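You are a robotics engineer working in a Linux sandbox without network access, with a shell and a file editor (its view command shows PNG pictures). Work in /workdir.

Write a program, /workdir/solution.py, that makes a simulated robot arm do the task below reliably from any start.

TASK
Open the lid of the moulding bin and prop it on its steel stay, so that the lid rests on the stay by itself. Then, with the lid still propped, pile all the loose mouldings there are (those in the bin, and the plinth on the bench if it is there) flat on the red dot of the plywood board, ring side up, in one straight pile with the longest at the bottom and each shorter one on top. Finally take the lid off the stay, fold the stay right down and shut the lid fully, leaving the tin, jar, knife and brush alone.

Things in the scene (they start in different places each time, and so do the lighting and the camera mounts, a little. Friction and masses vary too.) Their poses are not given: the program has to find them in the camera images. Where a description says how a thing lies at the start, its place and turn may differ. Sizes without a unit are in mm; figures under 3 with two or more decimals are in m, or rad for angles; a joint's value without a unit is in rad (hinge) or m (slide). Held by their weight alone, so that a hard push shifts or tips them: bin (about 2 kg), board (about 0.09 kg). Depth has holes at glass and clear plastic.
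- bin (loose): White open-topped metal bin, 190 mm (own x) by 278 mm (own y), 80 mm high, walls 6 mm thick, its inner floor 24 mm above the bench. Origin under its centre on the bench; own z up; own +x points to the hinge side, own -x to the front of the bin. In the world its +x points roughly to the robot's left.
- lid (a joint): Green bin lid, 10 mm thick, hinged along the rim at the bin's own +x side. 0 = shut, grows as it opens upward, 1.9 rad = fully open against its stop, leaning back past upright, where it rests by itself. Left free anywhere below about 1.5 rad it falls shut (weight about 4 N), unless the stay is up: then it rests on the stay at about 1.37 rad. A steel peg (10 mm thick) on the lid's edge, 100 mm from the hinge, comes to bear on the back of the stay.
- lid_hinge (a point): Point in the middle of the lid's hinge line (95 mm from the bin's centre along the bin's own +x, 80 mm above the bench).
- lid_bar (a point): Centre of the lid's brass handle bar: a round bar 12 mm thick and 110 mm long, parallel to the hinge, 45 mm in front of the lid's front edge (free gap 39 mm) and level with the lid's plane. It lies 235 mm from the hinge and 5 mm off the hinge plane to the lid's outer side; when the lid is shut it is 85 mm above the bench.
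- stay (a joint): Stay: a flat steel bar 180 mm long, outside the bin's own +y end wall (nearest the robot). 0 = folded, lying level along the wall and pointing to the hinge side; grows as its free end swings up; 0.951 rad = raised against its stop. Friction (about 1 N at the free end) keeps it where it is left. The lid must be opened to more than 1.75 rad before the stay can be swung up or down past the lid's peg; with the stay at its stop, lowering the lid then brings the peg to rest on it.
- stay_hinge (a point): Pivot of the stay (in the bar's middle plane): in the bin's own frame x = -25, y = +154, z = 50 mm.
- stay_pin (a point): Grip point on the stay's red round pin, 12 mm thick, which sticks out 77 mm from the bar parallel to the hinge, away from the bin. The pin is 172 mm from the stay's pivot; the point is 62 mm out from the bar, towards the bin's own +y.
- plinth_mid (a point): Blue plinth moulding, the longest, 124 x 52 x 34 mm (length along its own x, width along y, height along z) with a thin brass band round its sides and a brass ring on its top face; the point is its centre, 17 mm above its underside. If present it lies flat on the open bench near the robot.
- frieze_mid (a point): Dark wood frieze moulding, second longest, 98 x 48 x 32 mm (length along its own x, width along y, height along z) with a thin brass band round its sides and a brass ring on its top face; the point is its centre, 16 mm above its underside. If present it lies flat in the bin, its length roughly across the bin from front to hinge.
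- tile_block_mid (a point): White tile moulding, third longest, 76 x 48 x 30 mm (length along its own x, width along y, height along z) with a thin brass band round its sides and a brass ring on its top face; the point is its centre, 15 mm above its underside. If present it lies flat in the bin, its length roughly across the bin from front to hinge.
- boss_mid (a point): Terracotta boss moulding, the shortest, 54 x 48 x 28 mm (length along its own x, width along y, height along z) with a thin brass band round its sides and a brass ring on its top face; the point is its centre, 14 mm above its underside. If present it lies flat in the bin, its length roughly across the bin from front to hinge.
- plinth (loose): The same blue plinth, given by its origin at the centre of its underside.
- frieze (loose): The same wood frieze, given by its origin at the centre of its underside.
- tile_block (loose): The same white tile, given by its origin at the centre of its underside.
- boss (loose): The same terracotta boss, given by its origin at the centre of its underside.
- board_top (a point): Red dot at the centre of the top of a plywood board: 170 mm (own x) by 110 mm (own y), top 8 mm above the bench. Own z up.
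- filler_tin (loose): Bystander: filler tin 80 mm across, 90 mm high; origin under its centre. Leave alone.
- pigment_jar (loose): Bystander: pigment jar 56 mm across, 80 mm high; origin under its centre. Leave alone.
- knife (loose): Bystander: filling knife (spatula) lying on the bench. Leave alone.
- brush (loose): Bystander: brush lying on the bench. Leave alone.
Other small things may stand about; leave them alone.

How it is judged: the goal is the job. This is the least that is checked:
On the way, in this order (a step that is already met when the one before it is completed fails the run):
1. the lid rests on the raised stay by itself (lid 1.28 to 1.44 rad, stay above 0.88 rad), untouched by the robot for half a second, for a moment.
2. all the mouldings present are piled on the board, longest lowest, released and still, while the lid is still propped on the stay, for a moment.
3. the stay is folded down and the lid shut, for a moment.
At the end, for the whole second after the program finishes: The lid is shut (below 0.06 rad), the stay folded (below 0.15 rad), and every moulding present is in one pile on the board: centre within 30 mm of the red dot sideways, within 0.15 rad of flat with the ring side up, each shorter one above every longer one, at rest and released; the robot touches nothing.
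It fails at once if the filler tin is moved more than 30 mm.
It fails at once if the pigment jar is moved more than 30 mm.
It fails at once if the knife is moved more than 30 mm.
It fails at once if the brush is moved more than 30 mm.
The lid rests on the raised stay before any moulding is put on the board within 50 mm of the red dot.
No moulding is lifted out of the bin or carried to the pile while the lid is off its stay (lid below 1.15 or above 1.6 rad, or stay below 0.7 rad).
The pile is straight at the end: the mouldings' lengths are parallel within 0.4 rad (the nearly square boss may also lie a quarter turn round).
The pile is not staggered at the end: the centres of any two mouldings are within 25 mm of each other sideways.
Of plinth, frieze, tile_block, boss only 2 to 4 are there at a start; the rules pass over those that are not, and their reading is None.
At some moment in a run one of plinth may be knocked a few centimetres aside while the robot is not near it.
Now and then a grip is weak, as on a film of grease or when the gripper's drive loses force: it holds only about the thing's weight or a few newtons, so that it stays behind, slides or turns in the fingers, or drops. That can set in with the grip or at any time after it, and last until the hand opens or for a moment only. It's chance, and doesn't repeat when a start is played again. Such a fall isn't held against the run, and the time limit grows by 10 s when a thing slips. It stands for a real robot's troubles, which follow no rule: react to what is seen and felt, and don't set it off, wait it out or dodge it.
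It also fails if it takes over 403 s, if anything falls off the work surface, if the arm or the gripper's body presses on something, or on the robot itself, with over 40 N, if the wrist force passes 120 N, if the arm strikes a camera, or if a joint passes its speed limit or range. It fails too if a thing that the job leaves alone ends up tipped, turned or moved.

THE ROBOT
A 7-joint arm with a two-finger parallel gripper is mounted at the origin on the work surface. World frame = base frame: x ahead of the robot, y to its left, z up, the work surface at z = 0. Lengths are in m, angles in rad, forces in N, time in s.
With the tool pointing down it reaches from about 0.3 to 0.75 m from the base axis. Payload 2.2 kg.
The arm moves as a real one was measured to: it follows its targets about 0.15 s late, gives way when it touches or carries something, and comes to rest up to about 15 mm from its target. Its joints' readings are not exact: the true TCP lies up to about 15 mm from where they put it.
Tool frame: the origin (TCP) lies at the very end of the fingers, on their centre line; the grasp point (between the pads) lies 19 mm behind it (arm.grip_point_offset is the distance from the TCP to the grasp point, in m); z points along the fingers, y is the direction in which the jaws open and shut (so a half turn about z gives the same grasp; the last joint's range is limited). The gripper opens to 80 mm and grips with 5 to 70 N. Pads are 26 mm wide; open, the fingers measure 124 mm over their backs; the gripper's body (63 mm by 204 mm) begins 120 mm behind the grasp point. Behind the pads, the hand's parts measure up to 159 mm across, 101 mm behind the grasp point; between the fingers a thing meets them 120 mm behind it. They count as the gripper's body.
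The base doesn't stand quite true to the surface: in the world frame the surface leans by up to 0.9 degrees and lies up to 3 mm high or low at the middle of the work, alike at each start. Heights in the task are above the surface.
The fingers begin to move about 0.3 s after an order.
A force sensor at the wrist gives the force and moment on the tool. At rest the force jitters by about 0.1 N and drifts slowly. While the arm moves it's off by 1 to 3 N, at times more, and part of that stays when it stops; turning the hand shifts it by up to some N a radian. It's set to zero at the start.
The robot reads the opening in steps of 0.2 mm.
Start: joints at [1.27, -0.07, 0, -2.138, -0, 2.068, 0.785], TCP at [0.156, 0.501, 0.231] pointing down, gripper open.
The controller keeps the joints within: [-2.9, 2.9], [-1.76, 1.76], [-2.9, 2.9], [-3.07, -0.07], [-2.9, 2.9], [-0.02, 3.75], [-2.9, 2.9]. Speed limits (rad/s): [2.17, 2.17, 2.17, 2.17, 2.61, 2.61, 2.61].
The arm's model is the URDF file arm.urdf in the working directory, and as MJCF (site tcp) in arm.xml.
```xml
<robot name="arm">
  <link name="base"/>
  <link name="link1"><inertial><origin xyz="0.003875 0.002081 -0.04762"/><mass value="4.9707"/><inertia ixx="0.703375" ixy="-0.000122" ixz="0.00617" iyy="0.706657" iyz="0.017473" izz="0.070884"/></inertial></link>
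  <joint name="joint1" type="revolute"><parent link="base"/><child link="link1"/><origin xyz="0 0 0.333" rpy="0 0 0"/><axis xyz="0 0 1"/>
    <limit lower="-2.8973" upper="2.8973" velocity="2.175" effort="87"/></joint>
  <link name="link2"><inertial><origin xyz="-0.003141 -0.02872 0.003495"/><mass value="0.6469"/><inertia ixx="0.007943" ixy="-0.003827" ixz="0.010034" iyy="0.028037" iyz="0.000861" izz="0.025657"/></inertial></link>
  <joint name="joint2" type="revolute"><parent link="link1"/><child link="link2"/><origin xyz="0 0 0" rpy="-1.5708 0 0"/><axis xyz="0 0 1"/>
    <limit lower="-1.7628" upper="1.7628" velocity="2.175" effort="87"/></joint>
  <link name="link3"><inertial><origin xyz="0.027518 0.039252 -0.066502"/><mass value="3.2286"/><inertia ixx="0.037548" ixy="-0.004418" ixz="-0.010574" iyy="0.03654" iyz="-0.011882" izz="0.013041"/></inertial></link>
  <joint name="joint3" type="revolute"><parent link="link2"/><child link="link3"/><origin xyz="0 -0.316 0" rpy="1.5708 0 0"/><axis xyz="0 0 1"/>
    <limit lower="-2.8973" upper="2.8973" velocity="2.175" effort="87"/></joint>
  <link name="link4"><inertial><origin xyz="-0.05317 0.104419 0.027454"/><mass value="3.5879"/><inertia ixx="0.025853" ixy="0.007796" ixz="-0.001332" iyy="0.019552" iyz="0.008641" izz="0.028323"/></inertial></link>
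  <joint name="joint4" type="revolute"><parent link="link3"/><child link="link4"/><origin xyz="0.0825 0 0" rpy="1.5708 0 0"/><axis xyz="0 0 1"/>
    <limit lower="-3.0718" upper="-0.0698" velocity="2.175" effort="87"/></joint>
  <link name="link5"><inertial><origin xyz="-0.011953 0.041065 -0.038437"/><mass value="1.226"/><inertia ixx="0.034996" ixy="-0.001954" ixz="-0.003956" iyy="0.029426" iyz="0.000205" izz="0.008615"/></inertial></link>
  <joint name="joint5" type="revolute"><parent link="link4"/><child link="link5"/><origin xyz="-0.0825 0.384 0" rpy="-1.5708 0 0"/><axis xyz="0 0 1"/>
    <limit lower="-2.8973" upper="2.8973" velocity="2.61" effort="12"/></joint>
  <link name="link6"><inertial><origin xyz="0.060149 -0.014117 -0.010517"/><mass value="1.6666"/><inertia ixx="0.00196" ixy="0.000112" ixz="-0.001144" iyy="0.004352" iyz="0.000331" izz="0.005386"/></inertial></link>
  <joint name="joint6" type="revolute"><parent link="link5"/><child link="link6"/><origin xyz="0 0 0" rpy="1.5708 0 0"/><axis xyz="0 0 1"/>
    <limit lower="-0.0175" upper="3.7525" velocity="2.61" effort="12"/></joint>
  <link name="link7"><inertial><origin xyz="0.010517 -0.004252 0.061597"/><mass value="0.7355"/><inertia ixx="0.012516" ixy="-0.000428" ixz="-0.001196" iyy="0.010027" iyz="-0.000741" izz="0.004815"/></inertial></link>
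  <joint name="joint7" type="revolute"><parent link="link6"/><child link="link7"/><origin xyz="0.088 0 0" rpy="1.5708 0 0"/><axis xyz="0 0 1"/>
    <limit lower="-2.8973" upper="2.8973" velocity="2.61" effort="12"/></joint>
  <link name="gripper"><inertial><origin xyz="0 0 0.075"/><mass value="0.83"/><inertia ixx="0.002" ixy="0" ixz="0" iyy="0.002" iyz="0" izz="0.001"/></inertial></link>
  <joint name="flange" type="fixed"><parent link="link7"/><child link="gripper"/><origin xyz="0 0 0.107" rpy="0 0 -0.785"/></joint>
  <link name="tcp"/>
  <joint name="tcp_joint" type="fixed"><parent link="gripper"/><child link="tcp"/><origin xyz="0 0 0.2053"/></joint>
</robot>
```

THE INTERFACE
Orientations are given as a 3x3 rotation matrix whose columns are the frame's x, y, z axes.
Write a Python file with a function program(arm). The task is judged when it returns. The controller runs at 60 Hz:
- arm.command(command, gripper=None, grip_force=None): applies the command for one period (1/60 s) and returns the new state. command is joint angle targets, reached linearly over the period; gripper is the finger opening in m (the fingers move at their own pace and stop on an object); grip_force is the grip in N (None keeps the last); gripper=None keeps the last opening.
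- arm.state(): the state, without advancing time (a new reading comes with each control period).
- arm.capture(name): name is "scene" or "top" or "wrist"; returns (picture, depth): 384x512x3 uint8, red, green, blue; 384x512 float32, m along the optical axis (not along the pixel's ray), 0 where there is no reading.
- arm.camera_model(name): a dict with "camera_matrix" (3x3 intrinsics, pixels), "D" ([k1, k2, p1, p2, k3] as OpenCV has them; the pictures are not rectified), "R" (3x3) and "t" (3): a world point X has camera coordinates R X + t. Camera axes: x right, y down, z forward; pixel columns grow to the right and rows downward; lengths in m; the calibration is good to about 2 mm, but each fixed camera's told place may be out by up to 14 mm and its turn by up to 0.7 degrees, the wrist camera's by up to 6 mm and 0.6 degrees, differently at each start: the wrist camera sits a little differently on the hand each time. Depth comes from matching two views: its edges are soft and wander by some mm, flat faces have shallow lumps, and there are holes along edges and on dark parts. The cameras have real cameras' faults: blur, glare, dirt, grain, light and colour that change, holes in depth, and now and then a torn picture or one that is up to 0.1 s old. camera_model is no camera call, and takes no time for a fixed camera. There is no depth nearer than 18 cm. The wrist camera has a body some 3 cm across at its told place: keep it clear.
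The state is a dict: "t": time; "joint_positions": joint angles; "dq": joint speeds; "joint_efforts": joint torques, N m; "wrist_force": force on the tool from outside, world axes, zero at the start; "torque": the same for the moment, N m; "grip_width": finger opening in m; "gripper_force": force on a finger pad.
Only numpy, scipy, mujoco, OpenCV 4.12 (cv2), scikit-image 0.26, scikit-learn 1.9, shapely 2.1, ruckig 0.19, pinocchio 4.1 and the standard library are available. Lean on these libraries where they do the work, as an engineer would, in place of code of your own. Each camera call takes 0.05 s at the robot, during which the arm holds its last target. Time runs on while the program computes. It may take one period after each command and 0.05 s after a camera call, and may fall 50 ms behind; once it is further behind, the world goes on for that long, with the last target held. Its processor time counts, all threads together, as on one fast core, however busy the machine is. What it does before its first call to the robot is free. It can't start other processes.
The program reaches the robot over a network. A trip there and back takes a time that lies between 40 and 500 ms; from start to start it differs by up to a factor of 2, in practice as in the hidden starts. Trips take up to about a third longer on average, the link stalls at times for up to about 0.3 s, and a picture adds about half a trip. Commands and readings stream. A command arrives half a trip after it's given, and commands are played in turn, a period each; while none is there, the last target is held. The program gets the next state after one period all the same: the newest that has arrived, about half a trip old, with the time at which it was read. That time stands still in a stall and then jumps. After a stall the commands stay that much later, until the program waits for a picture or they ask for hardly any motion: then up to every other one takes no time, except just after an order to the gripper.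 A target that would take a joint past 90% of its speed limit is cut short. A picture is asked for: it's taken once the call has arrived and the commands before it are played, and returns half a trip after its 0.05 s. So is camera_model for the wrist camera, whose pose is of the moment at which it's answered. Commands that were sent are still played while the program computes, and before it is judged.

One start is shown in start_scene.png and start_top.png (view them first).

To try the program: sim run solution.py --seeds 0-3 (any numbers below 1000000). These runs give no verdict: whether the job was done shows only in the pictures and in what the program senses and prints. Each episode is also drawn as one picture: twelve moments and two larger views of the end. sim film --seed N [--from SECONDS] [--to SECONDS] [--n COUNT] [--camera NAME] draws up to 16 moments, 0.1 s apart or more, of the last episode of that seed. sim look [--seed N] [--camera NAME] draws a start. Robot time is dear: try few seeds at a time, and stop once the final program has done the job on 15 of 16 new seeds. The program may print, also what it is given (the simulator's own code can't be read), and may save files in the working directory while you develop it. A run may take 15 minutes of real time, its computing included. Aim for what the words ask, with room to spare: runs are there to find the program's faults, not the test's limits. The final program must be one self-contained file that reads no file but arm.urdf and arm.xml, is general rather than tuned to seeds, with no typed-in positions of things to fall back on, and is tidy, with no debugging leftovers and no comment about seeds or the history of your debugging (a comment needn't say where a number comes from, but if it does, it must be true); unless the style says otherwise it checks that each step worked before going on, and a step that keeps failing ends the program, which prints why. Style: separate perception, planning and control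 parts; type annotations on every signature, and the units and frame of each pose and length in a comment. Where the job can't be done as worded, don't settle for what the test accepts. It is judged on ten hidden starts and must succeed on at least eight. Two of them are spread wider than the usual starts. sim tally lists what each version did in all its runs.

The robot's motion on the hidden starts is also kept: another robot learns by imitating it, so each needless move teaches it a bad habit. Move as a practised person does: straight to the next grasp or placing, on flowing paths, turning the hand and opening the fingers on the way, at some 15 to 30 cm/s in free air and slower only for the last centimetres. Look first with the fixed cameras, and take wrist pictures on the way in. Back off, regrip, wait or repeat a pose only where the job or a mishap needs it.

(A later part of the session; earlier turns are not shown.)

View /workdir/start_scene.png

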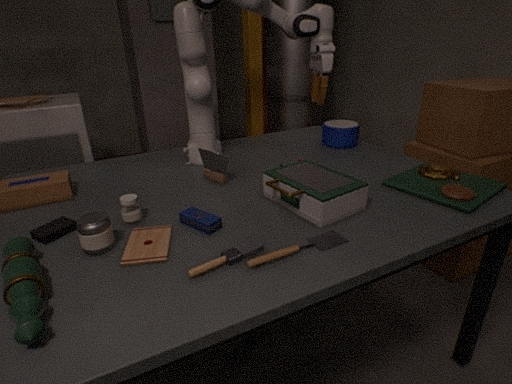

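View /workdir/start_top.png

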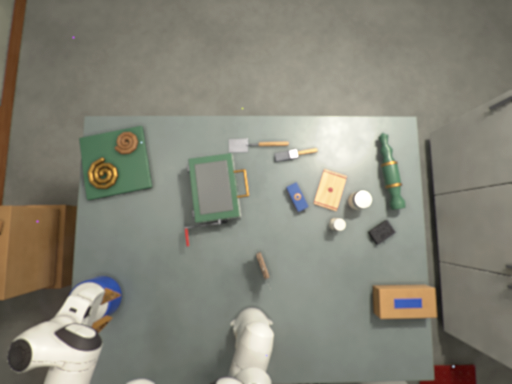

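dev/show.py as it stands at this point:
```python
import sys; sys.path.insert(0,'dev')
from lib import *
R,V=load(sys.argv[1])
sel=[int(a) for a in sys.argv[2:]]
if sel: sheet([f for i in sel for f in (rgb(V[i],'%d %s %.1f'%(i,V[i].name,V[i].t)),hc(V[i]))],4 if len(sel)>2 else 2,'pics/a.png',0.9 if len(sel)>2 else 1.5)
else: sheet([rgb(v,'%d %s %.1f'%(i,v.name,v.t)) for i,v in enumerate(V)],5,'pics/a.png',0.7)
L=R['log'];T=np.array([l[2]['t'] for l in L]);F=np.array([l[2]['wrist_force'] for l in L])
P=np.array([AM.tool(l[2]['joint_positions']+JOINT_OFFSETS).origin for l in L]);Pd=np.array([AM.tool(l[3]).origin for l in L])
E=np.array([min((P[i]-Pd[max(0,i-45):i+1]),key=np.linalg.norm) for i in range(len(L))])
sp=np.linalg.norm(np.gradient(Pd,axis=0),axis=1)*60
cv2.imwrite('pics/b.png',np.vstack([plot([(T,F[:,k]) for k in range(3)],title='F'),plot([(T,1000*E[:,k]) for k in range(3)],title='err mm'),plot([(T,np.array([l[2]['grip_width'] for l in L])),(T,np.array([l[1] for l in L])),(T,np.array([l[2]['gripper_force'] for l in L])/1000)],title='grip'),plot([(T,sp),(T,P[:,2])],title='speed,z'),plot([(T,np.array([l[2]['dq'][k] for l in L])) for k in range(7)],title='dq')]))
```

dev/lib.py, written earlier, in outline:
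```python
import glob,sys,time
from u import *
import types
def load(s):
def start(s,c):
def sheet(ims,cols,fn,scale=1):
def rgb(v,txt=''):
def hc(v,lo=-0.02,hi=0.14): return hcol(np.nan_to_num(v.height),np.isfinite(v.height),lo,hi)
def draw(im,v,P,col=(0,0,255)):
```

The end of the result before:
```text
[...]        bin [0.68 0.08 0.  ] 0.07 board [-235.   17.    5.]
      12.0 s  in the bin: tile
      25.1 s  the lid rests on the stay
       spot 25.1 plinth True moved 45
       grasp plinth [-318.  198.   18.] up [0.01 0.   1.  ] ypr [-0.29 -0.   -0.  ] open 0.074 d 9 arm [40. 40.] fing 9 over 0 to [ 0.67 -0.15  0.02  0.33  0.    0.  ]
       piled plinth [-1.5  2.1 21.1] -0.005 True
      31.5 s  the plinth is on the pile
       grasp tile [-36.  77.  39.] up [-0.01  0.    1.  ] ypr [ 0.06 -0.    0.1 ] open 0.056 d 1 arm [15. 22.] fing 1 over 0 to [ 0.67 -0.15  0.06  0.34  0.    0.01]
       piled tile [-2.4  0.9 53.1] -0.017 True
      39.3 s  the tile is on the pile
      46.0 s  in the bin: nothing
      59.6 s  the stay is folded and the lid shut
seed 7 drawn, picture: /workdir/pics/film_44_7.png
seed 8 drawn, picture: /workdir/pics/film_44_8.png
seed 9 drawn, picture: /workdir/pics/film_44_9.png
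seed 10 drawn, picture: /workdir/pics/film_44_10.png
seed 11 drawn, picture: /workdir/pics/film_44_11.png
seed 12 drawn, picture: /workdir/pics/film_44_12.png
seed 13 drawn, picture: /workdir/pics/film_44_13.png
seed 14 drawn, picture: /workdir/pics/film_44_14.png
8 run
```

```bash
cd /workdir; sim film --seed 8 --from 30 --to 38 --n 16; sim film --seed 11 --from 56 --to 60 --n 12; python3 dev/show.py 11; python3 - <<'E'
import sys; sys.path.insert(0,'dev')
from lib import *
R,V=load(11)
for l in R['log'][::12]:
    t=l[2]['t']
    if 55<t<61 or t>75: print(round(t,1),l[3].round(2),(l[2]['joint_positions']-l[3]).round(2),AM.tool(l[3]).origin.round(3),l[2]['wrist_force'].round())
E
```

```text
picture: /workdir/pics/part_0_8.png
picture: /workdir/pics/part_1_11.png
55.5 [-0.13  0.17  0.04 -2.13  0.01  2.4   0.65] [ 0.01  0.01  0.    0.02 -0.03  0.01 -0.  ] [ 0.592 -0.055  0.134] [-1.  1.  0.]
55.7 [-0.17  0.12  0.01 -2.2   0.03  2.44  0.58] [ 0.04  0.06  0.03  0.08 -0.05 -0.02  0.07] [ 0.575 -0.088  0.137] [0. 2. 0.]
55.9 [-0.23  0.07 -0.03 -2.27  0.07  2.47  0.46] [ 0.07  0.08  0.04  0.1  -0.07 -0.03  0.13] [ 0.552 -0.137  0.141] [ 1.  2. -1.]
56.1 [-0.29  0.02 -0.06 -2.32  0.1   2.5   0.34] [ 0.08  0.06  0.04  0.08 -0.07 -0.02  0.14] [ 0.528 -0.186  0.144] [-0. -0.  1.]
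56.3 [-0.36  0.   -0.09 -2.34  0.14  2.51  0.22] [ 0.08  0.04  0.04  0.05 -0.07 -0.01  0.14] [ 0.507 -0.228  0.148] [-0.  2. -0.]
56.5 [-0.37 -0.   -0.1  -2.35  0.16  2.52  0.19] [ 0.04  0.02  0.01  0.02 -0.05  0.01  0.06] [ 0.501 -0.24   0.149] [-1.  0. -0.]
57.1 [-0.37 -0.   -0.1  -2.35  0.16  2.52  0.19] [ 0.    0.   -0.    0.01 -0.02  0.01 -0.01] [ 0.501 -0.24   0.149] [-1.  0.  0.]
57.3 [-0.38 -0.   -0.1  -2.39  0.23  2.61  0.12] [ 0.01  0.01 -0.01  0.06 -0.1  -0.08  0.05] [ 0.505 -0.241  0.141] [-1.  1.  0.]
57.5 [-0.4   0.04 -0.03 -2.49  0.53  2.87 -0.17] [ 0.03 -0.03 -0.07  0.13 -0.37 -0.3   0.32] [ 0.517 -0.241  0.115] [-0.  1.  1.]
57.7 [-0.71  0.17  0.29 -2.41  0.85  2.97 -0.49] [ 0.33 -0.16 -0.37 -0.05 -0.48 -0.18  0.44] [ 0.541 -0.264  0.091] [-3.  1.  1.]
57.9 [-1.03  0.28  0.61 -2.37  1.17  2.89 -0.81] [ 0.51 -0.16 -0.47 -0.07 -0.44  0.1   0.42] [ 0.546 -0.219  0.059] [-0.  3.  2.]
58.1 [-1.21  0.37  0.7  -2.35  1.49  2.89 -1.13] [ 0.35 -0.07 -0.25 -0.01 -0.45  0.1   0.43] [ 0.53  -0.248  0.037] [-4. -0. -9.]
58.3 [-1.03  0.36  0.52 -2.35  1.81  2.84 -1.45] [-0.14 -0.01  0.14 -0.   -0.46  0.07  0.45] [ 0.53  -0.242  0.026] [-4. -3. -1.]
58.5 [-0.71  0.34  0.2  -2.35  2.13  2.76 -1.77] [-0.48  0.04  0.47  0.02 -0.46  0.14  0.44] [ 0.533 -0.247  0.019] [-2. -1. -2.]
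58.7 [-0.62  0.34  0.12 -2.35  2.25  2.74 -1.91] [-0.28  0.02  0.29  0.01 -0.27  0.07  0.26] [ 0.539 -0.243  0.019] [-0.  2. -2.]
58.9 [-0.62  0.34  0.12 -2.35  2.25  2.74 -1.91] [ 0.02  0.01  0.03  0.01  0.02  0.01 -0.06] [ 0.539 -0.243  0.019] [ 3. 10. -2.]
59.1 [-0.62  0.34  0.12 -2.35  2.25  2.74 -1.91] [ 0.02  0.01 -0.02  0.01  0.02  0.01 -0.06] [ 0.539 -0.243  0.019] [-1. -1. -0.]
59.3 [-0.62  0.34  0.12 -2.35  2.25  2.74 -1.91] [ 0.02  0.01 -0.02  0.01  0.02  0.01 -0.06] [ 0.539 -0.243  0.019] [-2.  1. -1.]
59.5 [-0.62  0.34  0.12 -2.35  2.25  2.74 -1.91] [ 0.02  0.01 -0.02  0.01  0.02  0.01 -0.06] [ 0.539 -0.243  0.019] [-2.  1. -1.]
59.7 [-0.62  0.34  0.12 -2.35  2.25  2.74 -1.91] [ 0.02  0.01 -0.02  0.01  0.02  0.01 -0.06] [ 0.539 -0.243  0.019] [-2.  1. -1.]
59.9 [-0.62  0.34  0.12 -2.35  2.25  2.74 -1.91] [ 0.02  0.01 -0.02  0.01  0.02  0.01 -0.06] [ 0.539 -0.243  0.019] [-2.  1. -1.]
60.1 [-0.62  0.34  0.12 -2.35  2.25  2.74 -1.91] [ 0.02  0.01 -0.02  0.01  0.02  0.01 -0.06] [ 0.539 -0.243  0.019] [-2.  1. -1.]
60.3 [-0.62  0.34  0.12 -2.35  2.25  2.74 -1.91] [ 0.02  0.01 -0.02  0.01  0.02  0.01 -0.06] [ 0.539 -0.243  0.019] [-2.  1. -1.]
60.5 [-0.62  0.33  0.12 -2.35  2.25  2.74 -1.91] [ 0.02  0.01 -0.02  0.01  0.02  0.01 -0.06] [ 0.538 -0.243  0.02 ] [-2.  1. -1.]
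60.7 [-0.62  0.29  0.12 -2.38  2.21  2.75 -1.86] [ 0.02  0.06 -0.02  0.05  0.06  0.01 -0.11] [ 0.532 -0.243  0.034] [-2.  1. -1.]
60.9 [-0.59  0.19  0.15 -2.4   2.    2.85 -1.62] [-0.01  0.13 -0.04  0.04  0.22 -0.09 -0.29] [ 0.532 -0.244  0.07 ] [-3.  0. -2.]
75.1 [-0.65  0.2   0.57 -2.13 -0.13  2.48  0.69] [-0.26 -0.05  0.18 -0.21  0.05  0.43 -0.15] [ 0.617 -0.055  0.144] [-1.  3. -0.]
75.3 [-0.59  0.2   0.51 -2.12 -0.12  2.39  0.69] [-0.12  0.    0.11 -0.02 -0.04  0.19 -0.01] [ 0.595 -0.053  0.134] [2. 2. 3.]
75.8 [-0.6   0.19  0.51 -2.13 -0.11  2.4   0.68] [ 0.    0.01  0.01  0.03 -0.03 -0.03 -0.  ] [ 0.592 -0.057  0.135] [-1.  1.  0.]
76.0 [-0.6   0.13  0.44 -2.21 -0.04  2.45  0.59] [ 0.01  0.08  0.06  0.11 -0.1  -0.08  0.08] [ 0.576 -0.087  0.137] [-0.  1.  0.]
76.2 [-0.59  0.05  0.34 -2.3   0.06  2.51  0.46] [-0.01  0.13  0.14  0.16 -0.16 -0.09  0.17] [ 0.55  -0.133  0.141] [-1.  1.  1.]
76.5 [-0.59  0.01  0.28 -2.35  0.11  2.54  0.38] [-0.02  0.06  0.09  0.08 -0.1  -0.03  0.1 ] [ 0.535 -0.16   0.144] [-1. -1. -0.]
76.6 [-0.59  0.    0.27 -2.36  0.11  2.55  0.37] [-0.    0.02  0.03  0.03 -0.05  0.    0.03] [ 0.533 -0.163  0.144] [-3.  0. -1.]
77.3 [-0.59  0.    0.27 -2.36  0.11  2.56  0.38] [-0.    0.    0.    0.01 -0.02  0.   -0.02] [ 0.534 -0.163  0.143] [-1.  0.  0.]
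77.5 [-0.55  0.01  0.23 -2.41  0.11  2.69  0.49] [-0.04 -0.01  0.04  0.06 -0.02 -0.13 -0.13] [ 0.542 -0.169  0.135] [-1.  1.  0.]
77.7 [-0.49  0.05  0.18 -2.48 -0.03  2.92  0.77] [-0.07 -0.04  0.07  0.1   0.13 -0.26 -0.34] [ 0.556 -0.179  0.121] [-1. -1.  0.]
77.9 [-0.23  0.12 -0.1  -2.48 -0.35  3.09  1.09] [-0.29 -0.08  0.31  0.02  0.37 -0.2  -0.41] [ 0.58  -0.175  0.109] [-1.  0. -1.]
78.1 [ 0.09  0.38 -0.42 -2.49 -0.53  3.25  1.41] [-0.47 -0.28  0.47  0.    0.26 -0.19 -0.44] [ 0.546 -0.158 -0.001] [-4. -1. -0.]
```

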